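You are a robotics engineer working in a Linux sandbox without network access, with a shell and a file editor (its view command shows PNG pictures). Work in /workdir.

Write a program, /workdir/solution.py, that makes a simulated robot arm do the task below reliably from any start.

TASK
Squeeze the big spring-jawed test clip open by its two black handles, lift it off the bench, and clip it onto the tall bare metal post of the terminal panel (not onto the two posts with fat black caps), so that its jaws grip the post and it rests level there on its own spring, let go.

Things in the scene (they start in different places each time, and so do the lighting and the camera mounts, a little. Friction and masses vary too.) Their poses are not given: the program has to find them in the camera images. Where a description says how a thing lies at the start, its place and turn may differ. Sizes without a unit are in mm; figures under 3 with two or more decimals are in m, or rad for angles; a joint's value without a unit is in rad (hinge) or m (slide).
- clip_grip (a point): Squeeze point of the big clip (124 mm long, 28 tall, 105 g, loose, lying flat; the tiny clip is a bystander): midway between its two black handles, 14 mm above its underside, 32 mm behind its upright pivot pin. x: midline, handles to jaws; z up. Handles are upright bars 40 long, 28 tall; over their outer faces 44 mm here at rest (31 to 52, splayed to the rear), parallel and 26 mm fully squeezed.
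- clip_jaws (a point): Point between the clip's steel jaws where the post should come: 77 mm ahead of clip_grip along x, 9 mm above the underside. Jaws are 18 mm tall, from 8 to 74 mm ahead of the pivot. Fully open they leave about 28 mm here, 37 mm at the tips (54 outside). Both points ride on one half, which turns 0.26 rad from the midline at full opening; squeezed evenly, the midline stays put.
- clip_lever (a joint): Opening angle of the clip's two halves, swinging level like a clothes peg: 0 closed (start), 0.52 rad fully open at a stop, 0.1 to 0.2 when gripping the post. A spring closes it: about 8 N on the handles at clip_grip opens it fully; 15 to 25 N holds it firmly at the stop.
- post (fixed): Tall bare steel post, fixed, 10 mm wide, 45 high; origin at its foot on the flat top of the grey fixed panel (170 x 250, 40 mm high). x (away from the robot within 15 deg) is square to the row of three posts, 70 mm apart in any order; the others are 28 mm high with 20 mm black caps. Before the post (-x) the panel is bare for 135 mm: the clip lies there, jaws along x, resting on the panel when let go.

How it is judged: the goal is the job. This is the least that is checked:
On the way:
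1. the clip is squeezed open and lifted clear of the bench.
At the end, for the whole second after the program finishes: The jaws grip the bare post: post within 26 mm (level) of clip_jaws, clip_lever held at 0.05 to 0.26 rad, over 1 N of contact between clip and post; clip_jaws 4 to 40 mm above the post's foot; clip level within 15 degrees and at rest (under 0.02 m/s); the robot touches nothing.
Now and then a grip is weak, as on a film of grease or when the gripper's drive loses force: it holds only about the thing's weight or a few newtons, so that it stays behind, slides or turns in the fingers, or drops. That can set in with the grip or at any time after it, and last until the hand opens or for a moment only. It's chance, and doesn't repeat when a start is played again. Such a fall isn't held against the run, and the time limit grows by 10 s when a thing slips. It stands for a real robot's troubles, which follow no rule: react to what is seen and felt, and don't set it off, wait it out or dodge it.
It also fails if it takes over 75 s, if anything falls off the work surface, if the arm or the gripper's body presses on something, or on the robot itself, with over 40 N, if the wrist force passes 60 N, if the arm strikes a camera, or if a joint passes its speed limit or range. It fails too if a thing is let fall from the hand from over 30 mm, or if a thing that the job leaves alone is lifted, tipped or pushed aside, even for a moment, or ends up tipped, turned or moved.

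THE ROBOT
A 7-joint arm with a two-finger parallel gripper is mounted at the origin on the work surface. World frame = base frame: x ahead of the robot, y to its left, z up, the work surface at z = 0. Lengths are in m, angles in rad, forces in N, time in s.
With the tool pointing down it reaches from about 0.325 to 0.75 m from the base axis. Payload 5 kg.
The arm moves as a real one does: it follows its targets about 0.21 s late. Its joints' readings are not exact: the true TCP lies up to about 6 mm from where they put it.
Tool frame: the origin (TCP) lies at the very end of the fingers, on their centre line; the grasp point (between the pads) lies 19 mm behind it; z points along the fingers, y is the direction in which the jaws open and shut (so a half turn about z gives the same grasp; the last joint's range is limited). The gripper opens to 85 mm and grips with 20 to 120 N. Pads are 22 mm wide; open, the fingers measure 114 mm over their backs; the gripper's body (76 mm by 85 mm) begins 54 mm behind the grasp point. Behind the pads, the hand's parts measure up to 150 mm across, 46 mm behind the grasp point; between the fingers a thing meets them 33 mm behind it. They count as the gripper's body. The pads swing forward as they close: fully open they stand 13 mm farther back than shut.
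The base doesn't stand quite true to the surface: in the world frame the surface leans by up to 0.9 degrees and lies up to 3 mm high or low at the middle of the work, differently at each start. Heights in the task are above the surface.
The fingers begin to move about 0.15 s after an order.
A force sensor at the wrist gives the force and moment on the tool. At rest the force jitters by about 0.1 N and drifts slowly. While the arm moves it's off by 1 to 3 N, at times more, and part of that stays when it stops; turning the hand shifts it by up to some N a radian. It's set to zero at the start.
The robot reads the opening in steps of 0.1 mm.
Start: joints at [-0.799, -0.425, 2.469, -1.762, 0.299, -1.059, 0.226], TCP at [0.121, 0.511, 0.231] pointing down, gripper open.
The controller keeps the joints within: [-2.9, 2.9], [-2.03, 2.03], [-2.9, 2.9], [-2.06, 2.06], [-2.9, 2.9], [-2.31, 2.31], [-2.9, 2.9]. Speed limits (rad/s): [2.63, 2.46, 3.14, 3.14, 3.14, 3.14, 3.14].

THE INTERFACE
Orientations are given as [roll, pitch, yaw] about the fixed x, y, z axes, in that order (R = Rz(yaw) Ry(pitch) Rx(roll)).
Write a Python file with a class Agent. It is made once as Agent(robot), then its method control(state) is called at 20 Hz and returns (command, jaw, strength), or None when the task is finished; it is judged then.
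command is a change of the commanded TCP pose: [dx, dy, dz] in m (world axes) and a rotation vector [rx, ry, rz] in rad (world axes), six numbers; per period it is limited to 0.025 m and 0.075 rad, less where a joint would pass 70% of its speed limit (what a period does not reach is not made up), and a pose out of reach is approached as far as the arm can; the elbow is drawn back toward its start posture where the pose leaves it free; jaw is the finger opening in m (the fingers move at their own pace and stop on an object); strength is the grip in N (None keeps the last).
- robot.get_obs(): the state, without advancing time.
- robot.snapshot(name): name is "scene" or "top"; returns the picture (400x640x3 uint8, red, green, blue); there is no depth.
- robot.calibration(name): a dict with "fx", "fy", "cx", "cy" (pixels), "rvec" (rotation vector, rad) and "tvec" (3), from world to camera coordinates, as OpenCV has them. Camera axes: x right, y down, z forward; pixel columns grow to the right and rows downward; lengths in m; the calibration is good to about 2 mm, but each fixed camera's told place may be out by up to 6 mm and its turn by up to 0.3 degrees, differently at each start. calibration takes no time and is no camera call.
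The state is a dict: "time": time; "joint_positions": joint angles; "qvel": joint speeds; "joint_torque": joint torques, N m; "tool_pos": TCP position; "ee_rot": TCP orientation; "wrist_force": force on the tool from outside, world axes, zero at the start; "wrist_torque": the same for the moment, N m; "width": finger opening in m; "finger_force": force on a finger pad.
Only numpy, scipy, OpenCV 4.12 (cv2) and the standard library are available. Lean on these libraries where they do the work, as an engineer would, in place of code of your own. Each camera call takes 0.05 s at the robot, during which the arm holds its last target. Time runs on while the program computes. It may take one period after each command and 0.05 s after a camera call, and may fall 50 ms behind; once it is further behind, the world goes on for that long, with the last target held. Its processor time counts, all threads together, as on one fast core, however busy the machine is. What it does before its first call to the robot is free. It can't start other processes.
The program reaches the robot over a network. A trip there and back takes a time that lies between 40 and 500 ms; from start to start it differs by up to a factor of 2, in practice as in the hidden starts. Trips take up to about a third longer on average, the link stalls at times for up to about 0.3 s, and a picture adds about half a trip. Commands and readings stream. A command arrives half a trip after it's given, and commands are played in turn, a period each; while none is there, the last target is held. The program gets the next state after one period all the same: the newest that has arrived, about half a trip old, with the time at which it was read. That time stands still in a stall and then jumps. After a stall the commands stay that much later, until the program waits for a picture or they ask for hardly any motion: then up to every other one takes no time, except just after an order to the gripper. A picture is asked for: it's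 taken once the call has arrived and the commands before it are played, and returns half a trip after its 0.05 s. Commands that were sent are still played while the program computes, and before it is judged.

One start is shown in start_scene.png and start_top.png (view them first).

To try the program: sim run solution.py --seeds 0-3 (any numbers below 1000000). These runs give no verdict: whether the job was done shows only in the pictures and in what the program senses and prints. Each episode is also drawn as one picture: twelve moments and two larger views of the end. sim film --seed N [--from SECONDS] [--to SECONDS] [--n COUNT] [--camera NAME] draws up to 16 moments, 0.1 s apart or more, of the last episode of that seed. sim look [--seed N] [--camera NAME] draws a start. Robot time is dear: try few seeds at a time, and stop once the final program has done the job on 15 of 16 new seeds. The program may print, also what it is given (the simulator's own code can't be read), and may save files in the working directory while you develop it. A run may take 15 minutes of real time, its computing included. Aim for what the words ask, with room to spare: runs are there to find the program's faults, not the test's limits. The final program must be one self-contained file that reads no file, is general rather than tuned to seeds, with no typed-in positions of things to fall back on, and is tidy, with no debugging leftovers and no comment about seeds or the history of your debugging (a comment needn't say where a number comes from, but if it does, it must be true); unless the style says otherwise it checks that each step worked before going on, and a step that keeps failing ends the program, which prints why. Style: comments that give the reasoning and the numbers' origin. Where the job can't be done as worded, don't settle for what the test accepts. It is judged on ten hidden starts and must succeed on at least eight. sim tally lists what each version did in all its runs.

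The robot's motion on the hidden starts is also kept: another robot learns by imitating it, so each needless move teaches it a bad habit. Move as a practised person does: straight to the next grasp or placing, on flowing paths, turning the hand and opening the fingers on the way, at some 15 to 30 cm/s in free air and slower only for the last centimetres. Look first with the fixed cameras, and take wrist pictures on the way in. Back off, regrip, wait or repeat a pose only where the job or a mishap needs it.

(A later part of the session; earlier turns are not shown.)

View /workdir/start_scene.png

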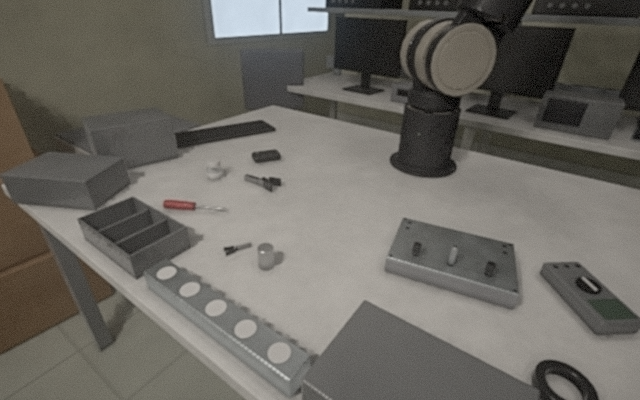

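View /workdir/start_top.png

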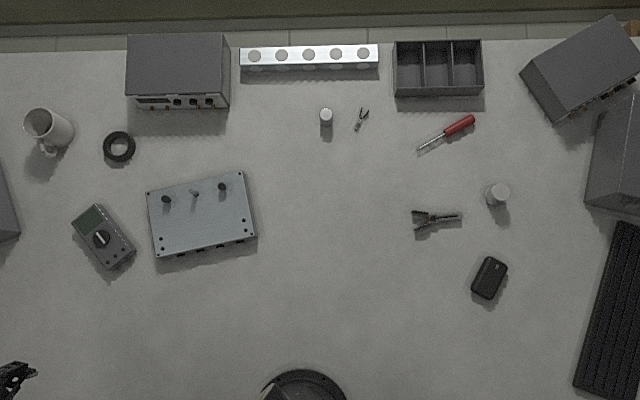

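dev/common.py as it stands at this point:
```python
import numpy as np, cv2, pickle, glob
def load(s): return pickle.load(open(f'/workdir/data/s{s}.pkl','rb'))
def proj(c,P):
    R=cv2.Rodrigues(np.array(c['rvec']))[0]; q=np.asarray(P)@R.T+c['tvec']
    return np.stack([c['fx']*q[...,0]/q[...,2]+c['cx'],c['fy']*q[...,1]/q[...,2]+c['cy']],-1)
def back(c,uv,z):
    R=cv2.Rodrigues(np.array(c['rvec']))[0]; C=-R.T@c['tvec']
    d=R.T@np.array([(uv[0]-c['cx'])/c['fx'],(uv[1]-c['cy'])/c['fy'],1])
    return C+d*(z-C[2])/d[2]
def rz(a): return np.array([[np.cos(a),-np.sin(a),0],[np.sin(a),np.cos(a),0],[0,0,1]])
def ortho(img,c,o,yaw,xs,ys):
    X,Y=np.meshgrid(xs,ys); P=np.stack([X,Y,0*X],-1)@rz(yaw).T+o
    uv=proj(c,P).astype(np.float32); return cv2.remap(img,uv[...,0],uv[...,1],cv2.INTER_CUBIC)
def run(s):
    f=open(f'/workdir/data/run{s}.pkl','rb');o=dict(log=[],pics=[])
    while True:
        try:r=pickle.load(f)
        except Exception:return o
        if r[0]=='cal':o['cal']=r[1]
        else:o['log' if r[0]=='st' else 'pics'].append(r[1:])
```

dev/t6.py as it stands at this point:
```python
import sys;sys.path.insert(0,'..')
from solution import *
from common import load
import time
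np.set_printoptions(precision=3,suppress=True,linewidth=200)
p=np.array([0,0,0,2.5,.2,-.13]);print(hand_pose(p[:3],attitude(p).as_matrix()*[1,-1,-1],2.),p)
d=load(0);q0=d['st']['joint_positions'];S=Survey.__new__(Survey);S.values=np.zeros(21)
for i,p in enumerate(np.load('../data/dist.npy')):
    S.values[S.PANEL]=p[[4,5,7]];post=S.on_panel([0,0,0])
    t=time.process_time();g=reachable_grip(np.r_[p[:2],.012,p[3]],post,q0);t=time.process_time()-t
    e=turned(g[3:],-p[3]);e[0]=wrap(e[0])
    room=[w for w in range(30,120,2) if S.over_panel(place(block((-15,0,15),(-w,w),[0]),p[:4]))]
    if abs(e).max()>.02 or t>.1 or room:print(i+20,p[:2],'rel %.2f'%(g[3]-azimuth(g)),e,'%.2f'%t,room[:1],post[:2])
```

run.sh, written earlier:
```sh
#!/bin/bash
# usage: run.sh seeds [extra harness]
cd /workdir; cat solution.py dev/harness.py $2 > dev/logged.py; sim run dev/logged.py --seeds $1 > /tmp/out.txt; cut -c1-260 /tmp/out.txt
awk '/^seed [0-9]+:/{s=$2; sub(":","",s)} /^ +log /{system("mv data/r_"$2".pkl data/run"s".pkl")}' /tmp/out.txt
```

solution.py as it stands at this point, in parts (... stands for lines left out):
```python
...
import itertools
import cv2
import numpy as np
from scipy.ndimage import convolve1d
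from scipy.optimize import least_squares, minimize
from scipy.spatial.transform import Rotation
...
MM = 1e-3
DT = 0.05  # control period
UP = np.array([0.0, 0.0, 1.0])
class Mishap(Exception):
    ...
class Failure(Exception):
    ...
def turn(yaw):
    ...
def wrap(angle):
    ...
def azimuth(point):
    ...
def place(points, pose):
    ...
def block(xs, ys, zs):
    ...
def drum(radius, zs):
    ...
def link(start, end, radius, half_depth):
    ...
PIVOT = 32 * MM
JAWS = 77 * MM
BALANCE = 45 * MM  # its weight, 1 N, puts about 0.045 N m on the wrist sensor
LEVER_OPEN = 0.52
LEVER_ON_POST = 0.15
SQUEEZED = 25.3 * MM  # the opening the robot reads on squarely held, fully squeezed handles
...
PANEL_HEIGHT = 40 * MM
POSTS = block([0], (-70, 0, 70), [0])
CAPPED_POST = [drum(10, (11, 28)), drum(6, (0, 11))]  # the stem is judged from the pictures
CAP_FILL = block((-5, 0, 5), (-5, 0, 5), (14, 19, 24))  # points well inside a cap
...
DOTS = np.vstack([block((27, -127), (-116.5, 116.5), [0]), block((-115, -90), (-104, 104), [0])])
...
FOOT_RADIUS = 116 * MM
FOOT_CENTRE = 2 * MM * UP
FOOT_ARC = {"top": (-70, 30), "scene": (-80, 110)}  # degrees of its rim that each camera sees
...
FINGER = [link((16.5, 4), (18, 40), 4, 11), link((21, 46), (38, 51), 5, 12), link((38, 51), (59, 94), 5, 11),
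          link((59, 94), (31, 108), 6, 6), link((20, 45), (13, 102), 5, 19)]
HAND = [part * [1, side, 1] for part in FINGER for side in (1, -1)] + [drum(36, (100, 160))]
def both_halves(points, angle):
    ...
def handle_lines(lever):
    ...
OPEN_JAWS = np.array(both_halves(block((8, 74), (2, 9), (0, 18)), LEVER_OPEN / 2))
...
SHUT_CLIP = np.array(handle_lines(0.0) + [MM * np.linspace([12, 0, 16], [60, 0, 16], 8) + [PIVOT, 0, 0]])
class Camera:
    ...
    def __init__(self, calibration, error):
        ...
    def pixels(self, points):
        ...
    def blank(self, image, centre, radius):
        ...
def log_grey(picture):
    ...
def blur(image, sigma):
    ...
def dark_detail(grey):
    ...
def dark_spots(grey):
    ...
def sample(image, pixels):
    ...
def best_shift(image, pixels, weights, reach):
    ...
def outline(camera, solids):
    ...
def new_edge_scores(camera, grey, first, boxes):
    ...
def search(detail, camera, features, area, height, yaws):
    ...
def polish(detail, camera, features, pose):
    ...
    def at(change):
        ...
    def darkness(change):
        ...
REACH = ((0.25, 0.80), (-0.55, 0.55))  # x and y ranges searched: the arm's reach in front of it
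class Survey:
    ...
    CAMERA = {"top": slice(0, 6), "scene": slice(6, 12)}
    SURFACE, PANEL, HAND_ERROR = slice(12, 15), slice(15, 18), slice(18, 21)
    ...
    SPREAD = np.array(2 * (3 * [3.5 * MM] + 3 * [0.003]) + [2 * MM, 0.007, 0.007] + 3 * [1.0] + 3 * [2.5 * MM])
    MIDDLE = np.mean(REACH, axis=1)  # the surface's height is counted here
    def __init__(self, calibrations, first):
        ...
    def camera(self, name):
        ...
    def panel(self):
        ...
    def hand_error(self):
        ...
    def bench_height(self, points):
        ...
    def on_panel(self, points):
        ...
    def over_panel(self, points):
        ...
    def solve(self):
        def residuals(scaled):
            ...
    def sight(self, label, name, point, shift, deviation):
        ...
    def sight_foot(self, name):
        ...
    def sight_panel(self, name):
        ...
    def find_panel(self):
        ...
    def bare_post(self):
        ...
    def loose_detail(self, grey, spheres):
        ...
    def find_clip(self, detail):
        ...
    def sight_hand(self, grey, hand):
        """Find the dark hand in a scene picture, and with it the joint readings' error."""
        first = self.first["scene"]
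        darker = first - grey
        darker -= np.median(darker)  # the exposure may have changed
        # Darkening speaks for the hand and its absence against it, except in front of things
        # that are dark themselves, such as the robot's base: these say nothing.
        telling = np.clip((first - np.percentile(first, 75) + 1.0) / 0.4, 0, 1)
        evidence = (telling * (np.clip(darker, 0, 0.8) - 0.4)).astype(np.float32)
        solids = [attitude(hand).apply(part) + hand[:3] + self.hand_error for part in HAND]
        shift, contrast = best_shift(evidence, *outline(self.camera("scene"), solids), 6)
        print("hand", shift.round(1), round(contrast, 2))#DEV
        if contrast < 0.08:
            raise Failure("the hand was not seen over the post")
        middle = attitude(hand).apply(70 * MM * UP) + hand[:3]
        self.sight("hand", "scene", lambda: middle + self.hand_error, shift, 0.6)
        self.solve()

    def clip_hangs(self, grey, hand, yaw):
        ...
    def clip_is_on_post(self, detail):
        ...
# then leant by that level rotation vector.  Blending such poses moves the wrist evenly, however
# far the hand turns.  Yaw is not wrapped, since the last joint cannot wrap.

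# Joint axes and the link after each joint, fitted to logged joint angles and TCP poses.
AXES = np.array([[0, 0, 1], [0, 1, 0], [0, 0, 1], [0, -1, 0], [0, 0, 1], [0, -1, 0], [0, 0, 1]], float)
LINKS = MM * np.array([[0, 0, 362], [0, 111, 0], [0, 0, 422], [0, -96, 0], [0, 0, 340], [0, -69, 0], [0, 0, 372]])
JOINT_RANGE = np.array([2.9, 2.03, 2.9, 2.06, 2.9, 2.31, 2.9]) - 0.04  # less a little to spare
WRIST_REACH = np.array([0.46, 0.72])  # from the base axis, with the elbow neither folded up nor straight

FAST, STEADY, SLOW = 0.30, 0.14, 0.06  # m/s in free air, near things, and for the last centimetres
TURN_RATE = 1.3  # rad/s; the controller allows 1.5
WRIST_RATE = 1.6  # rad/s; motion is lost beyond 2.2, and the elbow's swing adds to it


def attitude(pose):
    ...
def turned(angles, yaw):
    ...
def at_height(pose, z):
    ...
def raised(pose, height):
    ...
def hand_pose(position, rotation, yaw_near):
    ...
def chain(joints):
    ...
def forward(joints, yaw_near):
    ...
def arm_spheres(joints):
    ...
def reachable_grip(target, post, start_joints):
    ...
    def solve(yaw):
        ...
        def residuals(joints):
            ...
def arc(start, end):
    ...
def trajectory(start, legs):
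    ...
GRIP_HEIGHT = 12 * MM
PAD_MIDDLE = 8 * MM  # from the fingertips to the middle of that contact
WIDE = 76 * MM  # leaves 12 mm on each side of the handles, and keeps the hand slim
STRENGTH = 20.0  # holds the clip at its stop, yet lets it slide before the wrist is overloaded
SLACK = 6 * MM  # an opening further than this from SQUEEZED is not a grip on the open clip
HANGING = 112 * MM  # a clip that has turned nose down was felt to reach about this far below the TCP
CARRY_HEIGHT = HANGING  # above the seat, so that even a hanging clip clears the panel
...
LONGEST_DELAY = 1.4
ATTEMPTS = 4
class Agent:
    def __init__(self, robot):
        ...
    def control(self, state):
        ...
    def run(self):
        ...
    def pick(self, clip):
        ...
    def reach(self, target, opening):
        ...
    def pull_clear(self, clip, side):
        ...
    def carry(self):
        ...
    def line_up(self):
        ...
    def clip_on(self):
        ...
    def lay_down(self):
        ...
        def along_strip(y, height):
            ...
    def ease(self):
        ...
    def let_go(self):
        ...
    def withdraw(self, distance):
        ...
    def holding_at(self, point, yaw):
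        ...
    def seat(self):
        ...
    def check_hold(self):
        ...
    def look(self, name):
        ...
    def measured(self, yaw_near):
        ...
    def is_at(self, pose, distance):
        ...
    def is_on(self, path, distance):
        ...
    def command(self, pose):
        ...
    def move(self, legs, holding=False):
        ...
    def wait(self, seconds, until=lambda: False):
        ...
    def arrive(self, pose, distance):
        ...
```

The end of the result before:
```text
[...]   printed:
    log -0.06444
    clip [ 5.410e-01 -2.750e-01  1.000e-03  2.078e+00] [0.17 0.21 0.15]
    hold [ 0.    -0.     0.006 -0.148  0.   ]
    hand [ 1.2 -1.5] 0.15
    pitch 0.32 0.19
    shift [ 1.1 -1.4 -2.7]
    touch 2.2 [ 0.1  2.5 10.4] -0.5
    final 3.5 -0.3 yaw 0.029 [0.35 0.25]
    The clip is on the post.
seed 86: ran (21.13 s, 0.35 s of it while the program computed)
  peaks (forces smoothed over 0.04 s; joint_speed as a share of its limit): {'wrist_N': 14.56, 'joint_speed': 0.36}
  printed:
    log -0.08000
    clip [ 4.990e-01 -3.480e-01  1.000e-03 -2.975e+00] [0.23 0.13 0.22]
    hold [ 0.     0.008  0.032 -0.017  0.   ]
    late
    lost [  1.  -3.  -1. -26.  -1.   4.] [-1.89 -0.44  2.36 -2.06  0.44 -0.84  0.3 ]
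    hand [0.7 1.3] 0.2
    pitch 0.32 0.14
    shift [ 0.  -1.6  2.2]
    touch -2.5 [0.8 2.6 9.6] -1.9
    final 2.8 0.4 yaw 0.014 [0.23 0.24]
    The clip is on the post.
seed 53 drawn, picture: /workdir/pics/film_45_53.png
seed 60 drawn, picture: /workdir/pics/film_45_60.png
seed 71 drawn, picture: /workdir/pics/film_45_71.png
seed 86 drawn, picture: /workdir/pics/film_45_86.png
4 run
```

```bash
cd /workdir/dev && python - <<'E'
from common import *
np.set_printoptions(precision=3,suppress=True,linewidth=200)
d=run(86)
for st,p,j,t in d['log'][::6]:
    if st['time']>8: print('%.2f'%st['time'],t,p,(st['tool_pos']-p[:3])*1e3,st['joint_positions'].round(2),st['wrist_force'].round(1))
E
```

View /workdir/pics/film_45_86.png

```text
8.05 carry/move [ 0.499 -0.348  0.086 -2.974 -0.002 -0.033] [  0.277   0.12  -69.761] [-2.89 -1.2   2.24 -1.54  1.13 -0.95  1.95] [-0.  -0.2 -1.4]
8.33 carry/move [ 0.504 -0.325  0.125 -2.827 -0.002 -0.03 ] [ -6.494 -22.663 -92.781] [-2.88 -1.18  2.22 -1.54  1.11 -0.98  1.96] [-0.7  0.1 -1.8]
8.65 carry/move [ 0.513 -0.267  0.131 -2.443 -0.002 -0.021] [-12.841 -79.864 -39.288] [-2.86 -1.1   2.14 -1.53  1.04 -1.07  1.99] [ 0.5  0.2 -1.1]
8.91 carry/move [ 0.517 -0.209  0.136 -2.053 -0.001 -0.012] [ -12.814 -118.158  -14.279] [-2.8  -1.04  2.12 -1.54  0.99 -1.1   1.91] [ 0.3 -0.4 -0.3]
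9.24 carry/move [ 0.514 -0.153  0.142 -1.663 -0.    -0.004] [   0.102 -111.414   -9.778] [-2.66 -0.95  2.17 -1.62  0.9  -1.05  1.66] [ 0.4 -1.2 -1.3]
9.56 carry/move [ 0.505 -0.099  0.147 -1.274  0.     0.005] [  11.799 -103.691   -8.985] [-2.54 -0.83  2.25 -1.71  0.77 -0.97  1.44] [-0.5 -1.4 -1.3]
9.85 carry/move [ 0.491 -0.048  0.153 -0.884  0.001  0.014] [ 22.549 -99.728  -9.008] [-2.43 -0.72  2.34 -1.79  0.65 -0.91  1.26] [ 0.4 -0.3 -0.7]
10.15 carry/move [ 0.472 -0.001  0.158 -0.494  0.001  0.022] [ 32.319 -93.316  -9.094] [-2.32 -0.62  2.41 -1.87  0.54 -0.87  1.07] [-0.2  1.1 -1.6]
10.45 carry/move [ 0.452  0.037  0.163 -0.147  0.002  0.03 ] [ 38.177 -81.612  -8.668] [-2.21 -0.52  2.48 -1.94  0.43 -0.84  0.89] [ 0.3 -0.2 -1.1]
10.74 carry/move [ 0.446  0.046  0.164 -0.062  0.002  0.032] [ 24.915 -45.263  -4.64 ] [-2.11 -0.42  2.55 -2.01  0.34 -0.82  0.72] [-0.3 -0.7 -1.8]
11.05 line_up/wait [ 0.446  0.046  0.164 -0.062  0.002  0.032] [  7.044 -10.545   0.814] [-1.97 -0.39  2.46 -2.06  0.37 -0.83  0.44] [ 0.6 -0.1 -0.6]
11.84 line_up/arrive/wait [ 0.446  0.046  0.164 -0.062  0.002  0.032] [ 1.502 -3.653 -1.16 ] [-1.89 -0.44  2.37 -2.06  0.44 -0.84  0.3 ] [ 0.1 -0.  -1.4]
12.15 line_up/arrive/wait [ 0.446  0.046  0.164 -0.062  0.002  0.032] [ 1.377 -3.025 -1.3  ] [-1.89 -0.44  2.36 -2.06  0.44 -0.84  0.3 ] [-0.  -0.  -1.1]
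12.45 line_up/arrive/wait [ 0.446  0.046  0.164 -0.062  0.002  0.032] [ 1.373 -2.996 -1.298] [-1.89 -0.44  2.36 -2.06  0.44 -0.84  0.3 ] [-0.  -0.  -1.2]
12.75 line_up/arrive/wait [ 0.446  0.046  0.164 -0.062  0.002  0.032] [ 1.366 -2.978 -1.296] [-1.89 -0.44  2.36 -2.06  0.44 -0.84  0.3 ] [ 0.  -0.  -1.2]
13.03 line_up/arrive/move [ 0.448  0.044  0.163 -0.086  0.001  0.036] [ 0.113 -0.23  -0.099] [-1.89 -0.44  2.36 -2.06  0.44 -0.84  0.3 ] [ 0.  -0.  -1.2]
13.35 line_up/arrive/move [ 0.446  0.046  0.164 -0.063  0.002  0.032] [ 1.31  -2.897 -1.266] [-1.89 -0.44  2.36 -2.06  0.44 -0.84  0.3 ] [ 0.1  0.  -1.2]
14.18 clip_on/move [ 0.446  0.046  0.162 -0.062  0.002  0.032] [0.104 0.562 2.369] [-1.85 -0.47  2.3  -2.06  0.49 -0.85  0.22] [ 0.1 -0.1 -1.1]
14.46 clip_on/move [ 0.446  0.045  0.129 -0.062  0.002  0.032] [ 0.196  1.752 35.201] [-1.85 -0.47  2.3  -2.06  0.49 -0.85  0.22] [-0.1 -0.1 -1.1]
14.75 clip_on/move [ 0.446  0.045  0.088 -0.062  0.002  0.032] [ 0.155  3.273 70.577] [-1.86 -0.49  2.3  -2.06  0.53 -0.84  0.18] [ 0.4 -0.5 -0.8]
15.07 clip_on/move [ 0.446  0.045  0.066 -0.062  0.002  0.032] [-0.019  0.174 58.665] [-1.91 -0.63  2.3  -2.06  0.7  -0.79  0.02] [ 0.7 -0.7 -0.8]
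15.37 clip_on [ 0.446  0.045  0.062 -0.062  0.002  0.032] [-0.688 -2.566 22.726] [-1.96 -0.75  2.35 -2.06  0.83 -0.73 -0.1 ] [ 0.2 -0.2 -1.9]
15.67 clip_on [ 0.446  0.045  0.062 -0.062  0.002  0.032] [-0.196 -0.145  4.057] [-2.   -0.78  2.4  -2.06  0.88 -0.69 -0.13] [ 0.1  0.2 -1.1]
15.97 clip_on [ 0.446  0.045  0.058 -0.062  0.002  0.032] [-0.094  0.413  4.   ] [-2.   -0.78  2.41 -2.06  0.89 -0.68 -0.14] [ 0.1  0.1 -1.2]
16.28 clip_on [ 0.446  0.045  0.057 -0.062  0.002  0.032] [-0.219  0.19   4.   ] [-2.   -0.79  2.42 -2.06  0.89 -0.68 -0.14] [ 0.   0.3 -0.6]
16.57 clip_on [ 0.446  0.045  0.054 -0.062  0.002  0.032] [-0.612 -0.633  4.   ] [-2.01 -0.79  2.42 -2.06  0.89 -0.67 -0.14] [-0.3  0.1 -0. ]
16.87 clip_on [ 0.446  0.045  0.052 -0.062  0.002  0.032] [-0.659 -0.196  4.   ] [-2.01 -0.79  2.43 -2.06  0.9  -0.67 -0.14] [0.1 0.2 0. ]
17.18 clip_on [ 0.446  0.045  0.049 -0.062  0.002  0.032] [-0.887 -0.674  4.   ] [-2.02 -0.8   2.44 -2.06  0.9  -0.66 -0.15] [-0.1  0.1 -0. ]
17.48 clip_on/let_go/wait [ 0.446  0.045  0.048 -0.062  0.002  0.032] [-0.939 -0.583  3.051] [-2.02 -0.8   2.44 -2.06  0.91 -0.66 -0.15] [1.1 2.7 9.5]
17.78 clip_on/let_go/wait [ 0.446  0.045  0.048 -0.062  0.002  0.032] [-1.128 -0.827  0.694] [-2.02 -0.81  2.45 -2.06  0.91 -0.65 -0.15] [1.3 2.2 9.5]
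18.07 withdraw/move [ 0.446  0.045  0.063 -0.062  0.002  0.032] [ -1.402  -1.034 -15.194] [-2.03 -0.81  2.45 -2.06  0.91 -0.65 -0.15] [-0.  -0.  -0.2]
18.38 withdraw/move [ 0.45   0.054  0.103 -0.062  0.002  0.03 ] [ -4.969  -9.904 -55.157] [-2.03 -0.81  2.45 -2.06  0.91 -0.65 -0.15] [ 0.2  0.1 -0.6]
18.67 withdraw/move [ 0.473  0.123  0.136 -0.062  0.001  0.014] [-28.019 -80.131 -70.127] [-1.99 -0.79  2.39 -2.06  0.89 -0.7  -0.15] [ 0.1  0.  -0.7]
18.98 withdraw/move [ 0.484  0.184  0.159 -0.062  0.     0.001] [ -46.302 -133.645  -55.732] [-1.91 -0.74  2.28 -2.06  0.83 -0.8  -0.08] [-0.7 -1.4 -0.9]
```

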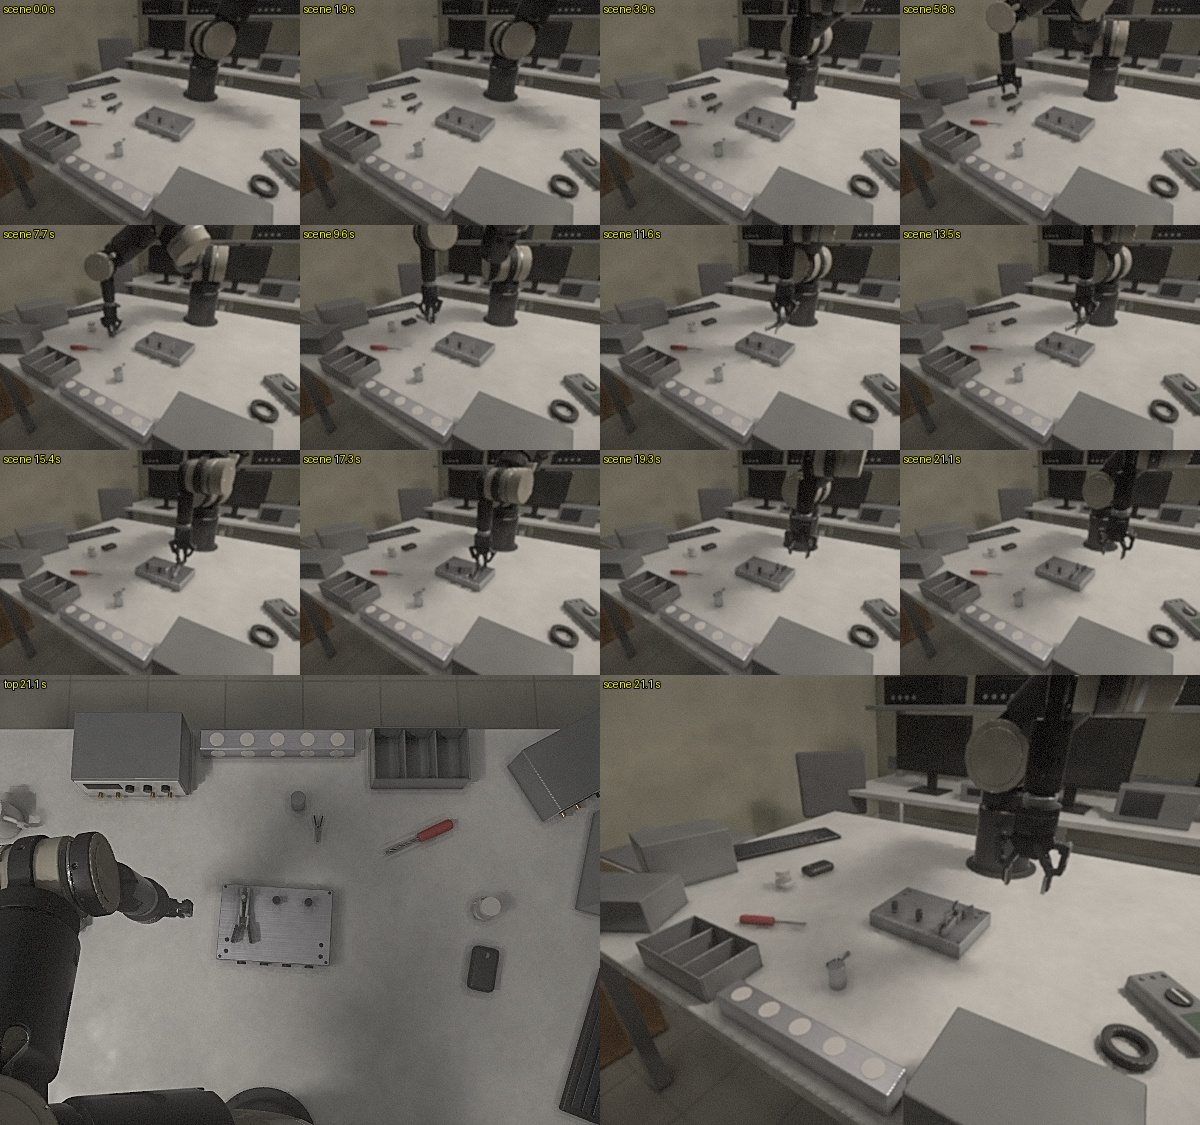

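```bash
cd /workdir/dev && python - <<'E'
import sys;sys.path.insert(0,'..')
from solution import *
from common import *
np.set_printoptions(precision=3,suppress=True,linewidth=200)
q0=np.array([-2,-.45,2.469,-2,.4,-.85,.4])
for z in (.164,.11,.052):
  for r,lean in ((.448,.032),(.448,.06),(.448,.09),(.448,.12),(.46,0),(.47,0),(.48,0),(.49,0)):
    t=np.array([r,0,z,0,0,lean])
    f=least_squares(lambda q:np.r_[forward(q,0)-t,q[2]-2.469],q0);print(z,r,lean,'wrist r %.3f'%(r+lean*.372),f.x)
D=np.load('../data/dist.npy');print(np.sort(np.hypot(D[:,4],D[:,5])-JAWS).round(3))
for s in (0,1,2,3,4,7,20,21,29,53,60,71,86,91,94):
    d=run(s);L=[l for l in d['log'] if l[3].startswith('clip_on')]
    if L:print(s,np.hypot(*L[0][1][:2]).round(3),min(l[0]['joint_positions'][3] for l in L).round(3))
E
```

```text
0.164 0.448 0.032 wrist r 0.460 [-2.02  -0.374  2.469 -2.086  0.338 -0.817  0.241]
0.164 0.448 0.06 wrist r 0.470 [-2.047 -0.412  2.469 -2.043  0.371 -0.86   0.201]
0.164 0.448 0.09 wrist r 0.481 [-2.075 -0.451  2.469 -1.998  0.401 -0.907  0.165]
0.164 0.448 0.12 wrist r 0.493 [-2.101 -0.489  2.469 -1.954  0.427 -0.954  0.134]
0.164 0.46 0 wrist r 0.460 [-2.019 -0.373  2.469 -2.087  0.328 -0.784  0.248]
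0.164 0.47 0 wrist r 0.470 [-2.045 -0.409  2.469 -2.047  0.353 -0.8    0.215]
0.164 0.48 0 wrist r 0.480 [-2.069 -0.442  2.469 -2.007  0.375 -0.816  0.185]
0.164 0.49 0 wrist r 0.490 [-2.092 -0.474  2.469 -1.968  0.394 -0.833  0.16 ]
0.11 0.448 0.032 wrist r 0.460 [-2.071 -0.574  2.469 -2.09   0.578 -0.699  0.007]
0.11 0.448 0.06 wrist r 0.470 [-2.092 -0.599  2.469 -2.052  0.587 -0.747 -0.008]
0.11 0.448 0.09 wrist r 0.481 [-2.114 -0.626  2.469 -2.012  0.595 -0.797 -0.021]
0.11 0.448 0.12 wrist r 0.493 [-2.135 -0.654  2.469 -1.972  0.602 -0.846 -0.033]
0.11 0.46 0 wrist r 0.460 [-2.071 -0.573  2.469 -2.09   0.577 -0.668  0.008]
0.11 0.47 0 wrist r 0.470 [-2.091 -0.596  2.469 -2.053  0.584 -0.687 -0.005]
0.11 0.48 0 wrist r 0.480 [-2.111 -0.618  2.469 -2.017  0.59  -0.707 -0.015]
0.11 0.49 0 wrist r 0.490 [-2.129 -0.64   2.469 -1.98   0.595 -0.726 -0.024]
0.052 0.448 0.032 wrist r 0.460 [-2.122 -0.785  2.469 -2.066  0.87  -0.636 -0.27 ]
0.052 0.448 0.06 wrist r 0.470 [-2.137 -0.801  2.469 -2.033  0.85  -0.679 -0.255]
0.052 0.448 0.09 wrist r 0.481 [-2.153 -0.819  2.469 -1.998  0.832 -0.726 -0.241]
0.052 0.448 0.12 wrist r 0.493 [-2.169 -0.838  2.469 -1.962  0.817 -0.772 -0.229]
0.052 0.46 0 wrist r 0.460 [-2.124 -0.783  2.469 -2.063  0.88  -0.607 -0.278]
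0.052 0.47 0 wrist r 0.470 [-2.138 -0.796  2.469 -2.031  0.866 -0.624 -0.267]
0.052 0.48 0 wrist r 0.480 [-2.153 -0.81   2.469 -1.998  0.854 -0.642 -0.257]
0.052 0.49 0 wrist r 0.490 [-2.167 -0.823  2.469 -1.965  0.842 -0.659 -0.247]
[0.433 0.443 0.445 0.45  0.45  0.459 0.459 0.46  0.465 0.466 0.467 0.473 0.476 0.478 0.479 0.488 0.49  0.497 0.501 0.502 0.504 0.505 0.51  0.51  0.511 0.511 0.517 0.518 0.519 0.52  0.522 0.524 0.526
 0.527 0.529 0.532 0.535 0.535 0.536 0.536 0.538 0.539 0.54  0.542 0.543 0.548 0.553 0.554 0.557 0.558 0.561 0.562 0.562 0.564 0.565 0.565 0.571 0.575 0.576 0.581 0.583 0.59  0.592 0.596 0.597 0.597
 0.598 0.61  0.611 0.613 0.618 0.618 0.618 0.626 0.627 0.628 0.635 0.638 0.644 0.661]
0 0.628 -1.471
1 0.494 -1.777
2 0.552 -1.779
3 0.621 -1.537
4 0.525 -2.021
7 0.515 -1.908
20 0.559 -1.589
21 0.569 -1.269
29 0.624 -1.071
53 0.633 -1.379
60 0.442 -2.059
71 0.461 -2.002
86 0.449 -2.059
91 0.585 -1.131
94 0.57 -1.488
```

```bash
cd /workdir && sed -i 's/WRIST_REACH = np.array(\[0.46, 0.72\])/WRIST_REACH = np.array([0.48, 0.72])/' solution.py && cd dev && python t6.py; python - <<'E'
import numpy as np
D=np.load('../data/dist.npy');r=np.hypot(D[:,0],D[:,1]);print(np.sort(r).round(2)[[0,1,2,3,4,-3,-2,-1]])
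E
```

```text
[ 0.    0.    0.    2.5   0.2  -0.13] [ 0.    0.    0.    2.5   0.2  -0.13]
20 [ 0.36  -0.233] rel -1.05 [ 0.001 -0.004  0.135] 0.04 [] [0.63  0.009]
21 [ 0.593 -0.414] rel 2.03 [ 0.    -0.004  0.272] 0.02 [] [0.596 0.231]
23 [ 0.431 -0.142] rel -0.13 [0.    0.    0.026] 0.01 [] [0.694 0.022]
25 [ 0.504 -0.337] rel 1.80 [ 0.    -0.     0.021] 0.01 [] [ 0.694 -0.02 ]
27 [ 0.496 -0.231] rel 2.39 [-0.     0.     0.041] 0.06 [] [0.534 0.089]
29 [ 0.637 -0.08 ] rel -3.06 [ 0.    -0.     0.002] 0.13 [76] [0.693 0.116]
31 [ 0.391 -0.376] rel 2.33 [0.027 0.004 0.105] 0.13 [] [0.636 0.088]
35 [ 0.513 -0.431] rel -3.26 [0.001 0.01  0.308] 0.14 [] [0.594 0.051]
38 [ 0.408 -0.227] rel 1.43 [ 0.    -0.     0.056] 0.01 [] [0.512 0.158]
42 [ 0.369 -0.264] rel 1.40 [0.    0.005 0.03 ] 0.04 [] [0.696 0.164]
43 [ 0.356 -0.264] rel 1.30 [0.    0.007 0.094] 0.04 [] [0.657 0.143]
44 [ 0.548 -0.367] rel 2.69 [0.037 0.024 0.147] 0.18 [] [0.572 0.167]
48 [ 0.633 -0.149] rel -2.01 [ 0.    -0.     0.053] 0.01 [118] [0.534 0.06 ]
52 [ 0.436 -0.362] rel -3.66 [ 0.04  -0.017  0.206] 0.18 [] [0.628 0.056]
53 [ 0.435 -0.124] rel 1.18 [0.    0.003 0.042] 0.03 [] [0.652 0.286]
60 [ 0.638 -0.221] rel -2.65 [ 0.    -0.     0.126] 0.11 [] [ 0.509 -0.03 ]
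63 [ 0.561 -0.343] rel -0.61 [ 0.   -0.   -0.05] 0.04 [] [0.546 0.248]
65 [ 0.46  -0.215] rel -2.40 [-0.   -0.    0.08] 0.03 [] [0.49  0.195]
70 [ 0.349 -0.371] rel 1.25 [ 0.    -0.004  0.131] 0.02 [] [0.513 0.214]
71 [ 0.546 -0.268] rel 2.55 [-0.     0.     0.098] 0.10 [] [0.506 0.12 ]
72 [ 0.579 -0.178] rel -1.85 [0.    0.    0.034] 0.01 [] [0.532 0.112]
73 [ 0.38  -0.234] rel -0.43 [ 0.    -0.     0.046] 0.01 [] [0.658 0.01 ]
76 [ 0.578 -0.39 ] rel 1.68 [ 0.    -0.008  0.245] 0.04 [] [0.528 0.127]
79 [ 0.435 -0.343] rel 1.22 [ 0.    -0.001  0.021] 0.02 [] [ 0.671 -0.069]
81 [ 0.404 -0.207] rel 1.90 [ 0.     0.002 -0.036] 0.02 [] [0.531 0.219]
84 [ 0.465 -0.36 ] rel 1.00 [ 0.    -0.006  0.076] 0.02 [] [0.516 0.146]
85 [ 0.629 -0.173] rel -3.37 [ 0.004 -0.001  0.056] 0.11 [] [0.629 0.072]
86 [ 0.503 -0.346] rel -2.37 [0.    0.011 0.093] 0.03 [] [ 0.521 -0.025]
89 [ 0.525 -0.364] rel 2.55 [0.025 0.009 0.093] 0.20 [] [0.517 0.19 ]
91 [ 0.523 -0.405] rel 1.08 [ 0.03  -0.131  0.22 ] 0.05 [] [0.558 0.244]
94 [ 0.429 -0.415] rel 2.49 [0.05  0.045 0.192] 0.22 [] [0.614 0.189]
95 [ 0.573 -0.39 ] rel 1.78 [ 0.    -0.005  0.211] 0.02 [] [0.656 0.209]
99 [ 0.521 -0.215] rel 0.16 [0.    0.    0.079] 0.01 [] [0.514 0.118]
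[0.43 0.44 0.45 0.45 0.45 0.69 0.7  0.72]
```

```bash
cd /workdir && python - <<'E'
s=open('solution.py').read()
old="""        if contrast < 0.08:
            raise Failure("the hand was not seen over the post")
"""
new="""        if contrast < 0.08:  # it read 0.15 to 0.4 in trials
            print("The hand could not be made out; its error, 6 mm at most, is left to the jaws' play.")
            return
"""
assert old in s
s=s.replace(old,new)
open('solution.py','w').write(s)
E
cp solution.py dev/solution_dev.py; sed -i '/#DEV$/d' solution.py; python -m py_compile solution.py; python -m pyflakes solution.py 2>&1 | head; grep -n -i 'seed\|DEV\b\|print' solution.py; awk 'length>120' solution.py; wc -l solution.py
sim run solution.py --seeds 100-103
```

```text
406:            print("The hand could not be made out; its error, 6 mm at most, is left to the jaws' play.")
593:            print("Giving up:", failure)
614:                print(f"At {self.state['time']:.1f} s {mishap}.")
620:                    print("The clip is on the post.")
626:            print("The clip is not on the post.")
816 solution.py
seed 100: ran (16.72 s, 0.23 s of it while the program computed)
  peaks (forces smoothed over 0.04 s; joint_speed as a share of its limit): {'wrist_N': 12.21, 'joint_speed': 0.36}
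  printed:
    The hand could not be made out; its error, 6 mm at most, is left to the jaws' play.
    The clip is on the post.
seed 101: ran (17.45 s, 0.24 s of it while the program computed)
  peaks (forces smoothed over 0.04 s; joint_speed as a share of its limit): {'wrist_N': 11.07, 'joint_speed': 0.29}
  printed:
    The hand could not be made out; its error, 6 mm at most, is left to the jaws' play.
    The clip is on the post.
seed 102: ran (18.32 s, 0.2 s of it while the program computed)
  peaks (forces smoothed over 0.04 s; joint_speed as a share of its limit): {'wrist_N': 11.75, 'joint_speed': 0.3}
  printed:
    The hand could not be made out; its error, 6 mm at most, is left to the jaws' play.
    The clip is on the post.
seed 103: ran (16.14 s, 0.23 s of it while the program computed)
  peaks (forces smoothed over 0.04 s; joint_speed as a share of its limit): {'wrist_N': 20.9, 'joint_speed': 0.24}
  printed:
    The clip is on the post.
seed 100 drawn, picture: /workdir/pics/film_49_100.png
seed 101 drawn, picture: /workdir/pics/film_49_101.png
seed 102 drawn, picture: /workdir/pics/film_49_102.png
seed 103 drawn, picture: /workdir/pics/film_49_103.png
4 run
```

View /workdir/pics/film_49_100.png

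```bash
cd /workdir && sed -n 388,412p solution.py; sed -i 's#cat solution.py#cat dev/solution_dev.py#' dev/run.sh; dev/run.sh 100-102
```

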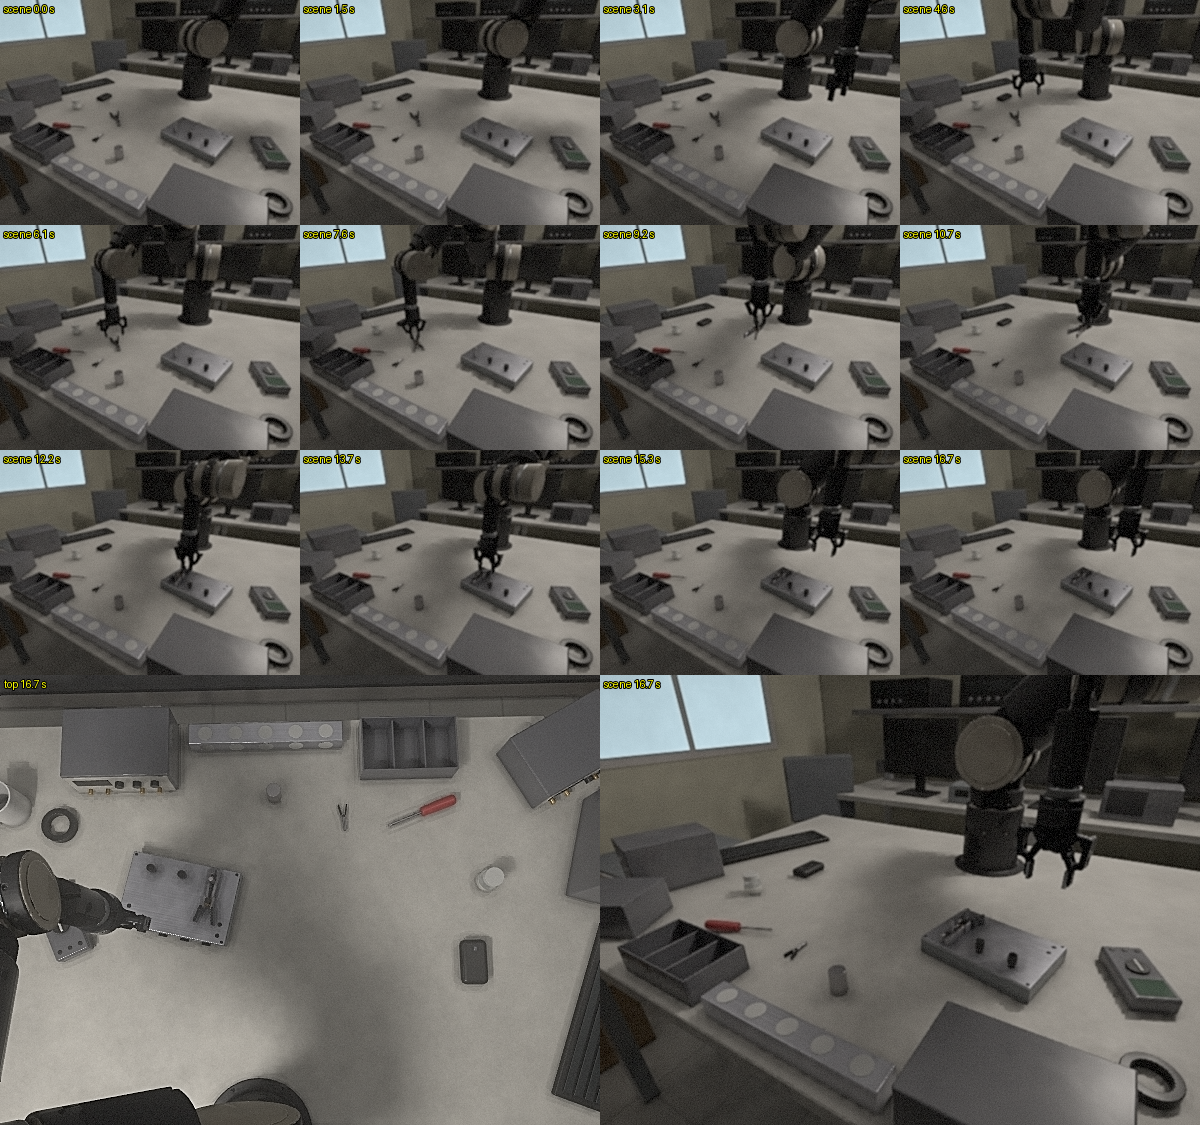

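```text
        pose[2] += self.bench_height(pose)
        pose, darkness = polish(detail, camera, SHUT_CLIP, pose)
        # Even in its own shadow, a flat clip's faintest line read 0.13 in trial pictures.  A clip
        # on its side, which cannot be squeezed from above, does not show all three lines.
        return pose if darkness.min() > 0.09 else None

    def sight_hand(self, grey, hand):
        """Find the dark hand in a scene picture, and with it the joint readings' error."""
        first = self.first["scene"]
        darker = first - grey
        darker -= np.median(darker)  # the exposure may have changed
        # Darkening speaks for the hand and its absence against it, except in front of things
        # that are dark themselves, such as the robot's base: these say nothing.
        telling = np.clip((first - np.percentile(first, 75) + 1.0) / 0.4, 0, 1)
        evidence = (telling * (np.clip(darker, 0, 0.8) - 0.4)).astype(np.float32)
        solids = [attitude(hand).apply(part) + hand[:3] + self.hand_error for part in HAND]
        shift, contrast = best_shift(evidence, *outline(self.camera("scene"), solids), 6)
        if contrast < 0.08:  # it read 0.15 to 0.4 in trials
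            print("The hand could not be made out; its error, 6 mm at most, is left to the jaws' play.")
            return
        middle = attitude(hand).apply(70 * MM * UP) + hand[:3]
        self.sight("hand", "scene", lambda: middle + self.hand_error, shift, 0.6)
        self.solve()

    def clip_hangs(self, grey, hand, yaw):
seed 100: ran (16.77 s, 0.21 s of it while the program computed)
  peaks (forces smoothed over 0.04 s; joint_speed as a share of its limit): {'wrist_N': 11.94, 'joint_speed': 0.36}
  printed:
    log -0.09756
    clip [ 0.514 -0.272  0.     0.899] [0.21 0.2  0.25]
    hold [ 0.    -0.    -0.     0.245  1.   ]
    hand [0.7 1.7] 0.08
    The hand could not be made out; its error, 6 mm at most, is left to the jaws' play.
    pitch 0.40 0.16
    shift [0. 0. 0.]
    touch 1.5 [0.1 2.1 8.9] -1.3
    final 1.4 1.1 yaw -0.002 [0.22 0.19]
    The clip is on the post.
seed 101: ran (17.53 s, 0.21 s of it while the program computed)
  peaks (forces smoothed over 0.04 s; joint_speed as a share of its limit): {'wrist_N': 10.78, 'joint_speed': 0.29}
  printed:
    log -0.07508
    clip [ 4.920e-01 -2.290e-01  1.000e-03 -3.112e+00] [0.43 0.42 0.79]
    hold [-0.     0.     0.003 -0.148  0.   ]
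    hand [ 0.4 -0.8] 0.08
    The hand could not be made out; its error, 6 mm at most, is left to the jaws' play.
    pitch 0.37 0.22
    shift [0. 0. 0.]
    touch 2.5 [-0.1  0.7  4.3] -1.1
    final 3.2 -2.6 yaw -0.000 [0.25 0.28]
    The clip is on the post.
seed 102: ran (18.48 s, 0.26 s of it while the program computed)
  peaks (forces smoothed over 0.04 s; joint_speed as a share of its limit): {'wrist_N': 11.77, 'joint_speed': 0.3}
  printed:
    log -0.08551
    clip [ 0.556 -0.186  0.     2.951] [0.37 0.32 0.45]
    hold [ 0.    -0.    -0.    -0.148  0.   ]
    hand [0.7 0.3] 0.08
    pitch 0.36 0.18
    shift [ 0.3 -1.2  0.3]
    touch 2.5 [-0.  -0.1  9. ] -1.2
    final 6.3 -2.8 yaw 0.039 [0.25 0.25]
    The clip is on the post.
seed 100 drawn, picture: /workdir/pics/film_52_100.png
seed 101 drawn, picture: /workdir/pics/film_52_101.png
seed 102 drawn, picture: /workdir/pics/film_52_102.png
3 run
```

```bash
cd /workdir/dev && cat > t10.py <<'E'
import sys;sys.path.insert(0,'..')
from solution import *
from common import run
np.set_printoptions(precision=2,suppress=True,linewidth=200)
o=[]
for s in sys.argv[1:]:
    d=run(s);S=Survey(d['cal'],{p[0]:log_grey(p[2]) for p in d['pics'][:2]})
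    n,tag,im,st,x=[p for p in d['pics'][2:] if p[0]=='scene'][-1]
    hand=hand_pose(st['tool_pos'],Rotation.from_euler('xyz',st['ee_rot']).as_matrix(),x['pose'][3])
    first=S.first['scene'];grey=log_grey(im);darker=first-grey;darker-=np.median(darker)
    telling=np.clip((first-np.percentile(first,75)+1.0)/.4,0,1);ev=(telling*(np.clip(darker,0,.8)-.4)).astype(np.float32)
    cam=S.camera('scene');solids=[attitude(hand).apply(p)+hand[:3] for p in HAND];px,w=outline(cam,solids)
    sh,c=best_shift(ev,px,w,6)
    T=sample(telling.astype(np.float32),(px+sh)[None])[0];frac=T@abs(w)/abs(w).sum()
    g=np.array(list(itertools.product(range(-7,8),range(-7,8))),float);sc=(sample(ev,px+sh+g[:,None])@w).reshape(15,15).T
    print(s,sh,round(c,3),'frac %.2f ratio %.2f'%(frac,c/frac),'x',sc[7,4:11],'y',sc[4:11,7])
    u,v=cam.pixels(hand[:3]+[0,0,.05]).astype(int);r=55;f=3
    a=cv2.convertScaleAbs(cv2.resize(im[v-r:v+r,u-r:u+r,::-1],None,fx=f,fy=f,interpolation=cv2.INTER_CUBIC),alpha=2.)
    b=cv2.cvtColor(cv2.resize(cv2.convertScaleAbs(ev[v-r:v+r,u-r:u+r]*300+128),None,fx=f,fy=f),cv2.COLOR_GRAY2BGR)
    for so in solids:cv2.polylines(b,[cv2.convexHull(np.rint((cam.pixels(so)+sh-[u-r,v-r]+.5)*f-.5).astype(np.int32))],True,(0,0,255))
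    o.append(np.vstack([a,b]))
cv2.imwrite('/tmp/z.png',np.hstack(o[:5]))
E
python t10.py 100 101 102 71 86 53 60 7 29 91 94 0 1 2 3 4
```

View /tmp/z.png

```text
100 [0.7 1.7] 0.079 frac 0.20 ratio 0.40 x [ 0.    0.03  0.06  0.08  0.06  0.03 -0.  ] y [0.07 0.07 0.08 0.08 0.08 0.07 0.05]
101 [ 0.4 -0.8] 0.075 frac 0.16 ratio 0.47 x [0.01 0.03 0.06 0.08 0.06 0.03 0.01] y [0.04 0.06 0.07 0.08 0.07 0.06 0.05]
102 [0.7 0.3] 0.08 frac 0.21 ratio 0.38 x [0.01 0.03 0.06 0.08 0.07 0.04 0.02] y [0.05 0.06 0.08 0.08 0.08 0.07 0.06]
71 [ 1.2 -1.5] 0.151 frac 0.31 ratio 0.49 x [0.05 0.08 0.13 0.15 0.13 0.08 0.05] y [0.07 0.1  0.14 0.15 0.14 0.11 0.09]
86 [0.7 1.3] 0.196 frac 0.47 ratio 0.42 x [0.03 0.09 0.16 0.2  0.16 0.09 0.02] y [0.18 0.19 0.2  0.2  0.19 0.18 0.16]
53 [0.8 0.7] 0.29 frac 0.80 ratio 0.36 x [0.09 0.17 0.25 0.29 0.26 0.2  0.13] y [0.17 0.22 0.27 0.29 0.28 0.25 0.21]
60 [ 0.6 -0.4] 0.381 frac 0.86 ratio 0.44 x [0.03 0.15 0.3  0.38 0.32 0.18 0.05] y [0.26 0.31 0.36 0.38 0.37 0.35 0.31]
7 [ 0.2 -0.4] 0.211 frac 0.72 ratio 0.29 x [-0.    0.08  0.17  0.21  0.16  0.06  0.  ] y [0.19 0.2  0.21 0.21 0.21 0.2  0.19]
29 [ 0.8 -0.2] 0.3 frac 0.75 ratio 0.40 x [0.02 0.12 0.24 0.3  0.25 0.16 0.07] y [0.21 0.25 0.28 0.3  0.29 0.25 0.2 ]
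91 [0.8 0.2] 0.327 frac 0.87 ratio 0.38 x [0.14 0.21 0.29 0.33 0.29 0.2  0.12] y [0.22 0.27 0.31 0.33 0.3  0.25 0.19]
94 [ 1.7 -1.4] 0.267 frac 0.68 ratio 0.39 x [0.07 0.15 0.23 0.27 0.24 0.17 0.09] y [0.17 0.21 0.25 0.27 0.25 0.2  0.16]
0 [-0.3 -0.7] 0.337 frac 0.91 ratio 0.37 x [0.06 0.14 0.27 0.34 0.28 0.17 0.09] y [0.25 0.28 0.32 0.34 0.32 0.29 0.25]
1 [1.5 0.3] 0.172 frac 0.47 ratio 0.37 x [0.07 0.1  0.15 0.17 0.15 0.11 0.08] y [0.09 0.13 0.16 0.17 0.16 0.14 0.11]
2 [1.1 0.5] 0.23 frac 0.55 ratio 0.42 x [0.03 0.11 0.19 0.23 0.19 0.12 0.06] y [0.19 0.21 0.23 0.23 0.22 0.19 0.16]
3 [ 2.4 -1.4] 0.278 frac 0.74 ratio 0.38 x [0.1  0.18 0.25 0.28 0.25 0.18 0.12] y [0.16 0.21 0.25 0.28 0.26 0.21 0.16]
4 [ 0.5 -1. ] 0.232 frac 0.63 ratio 0.37 x [0.01 0.09 0.19 0.23 0.19 0.12 0.06] y [0.16 0.19 0.22 0.23 0.22 0.21 0.19]
```

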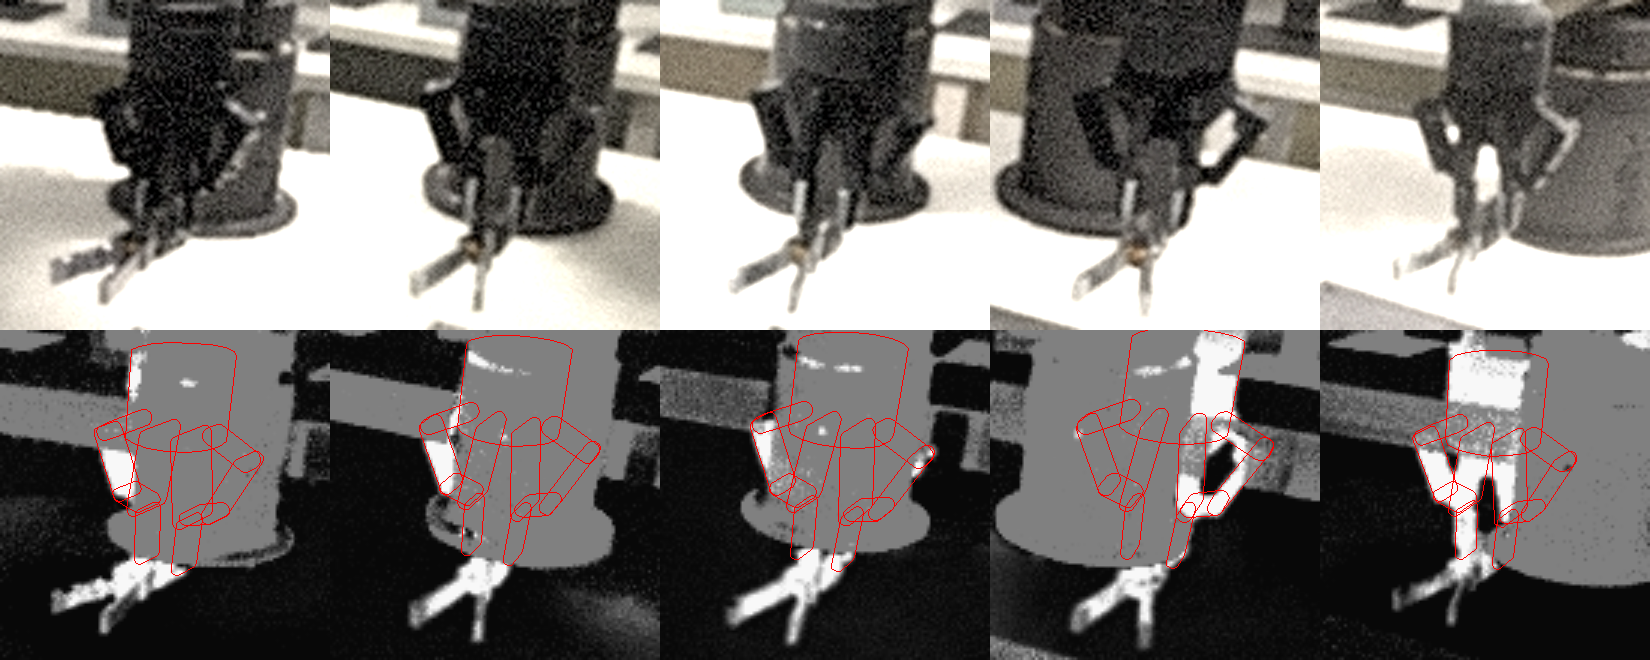

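```bash
cd /workdir && python - <<'E'
s=open('dev/solution_dev.py').read()
old=s[s.index('        shift, contrast = best_shift(evidence'):s.index('            print("The hand could not')]
new='''        pixels, weights = outline(self.camera("scene"), solids)
        shift, contrast = best_shift(evidence, pixels, weights, 6)
        visible = np.average(sample(telling, pixels + shift)[:, 0], weights=np.abs(weights))
        print("hand", shift.round(1), round(contrast, 2), round(visible, 2))#DEV
        # In trials a sixth of the outline was enough, and its contrast was 0.3 to 0.5.
        if visible < 0.1 or contrast < 0.2 * visible:
'''
s=s.replace(old,new)
open('dev/solution_dev.py','w').write(s)
E
cd dev && python - <<'E'
import solution_dev as m, numpy as np
print(m.sample(np.ones((5,5),np.float32),np.ones((7,2))).shape)
E
```

```text
(7,)
```

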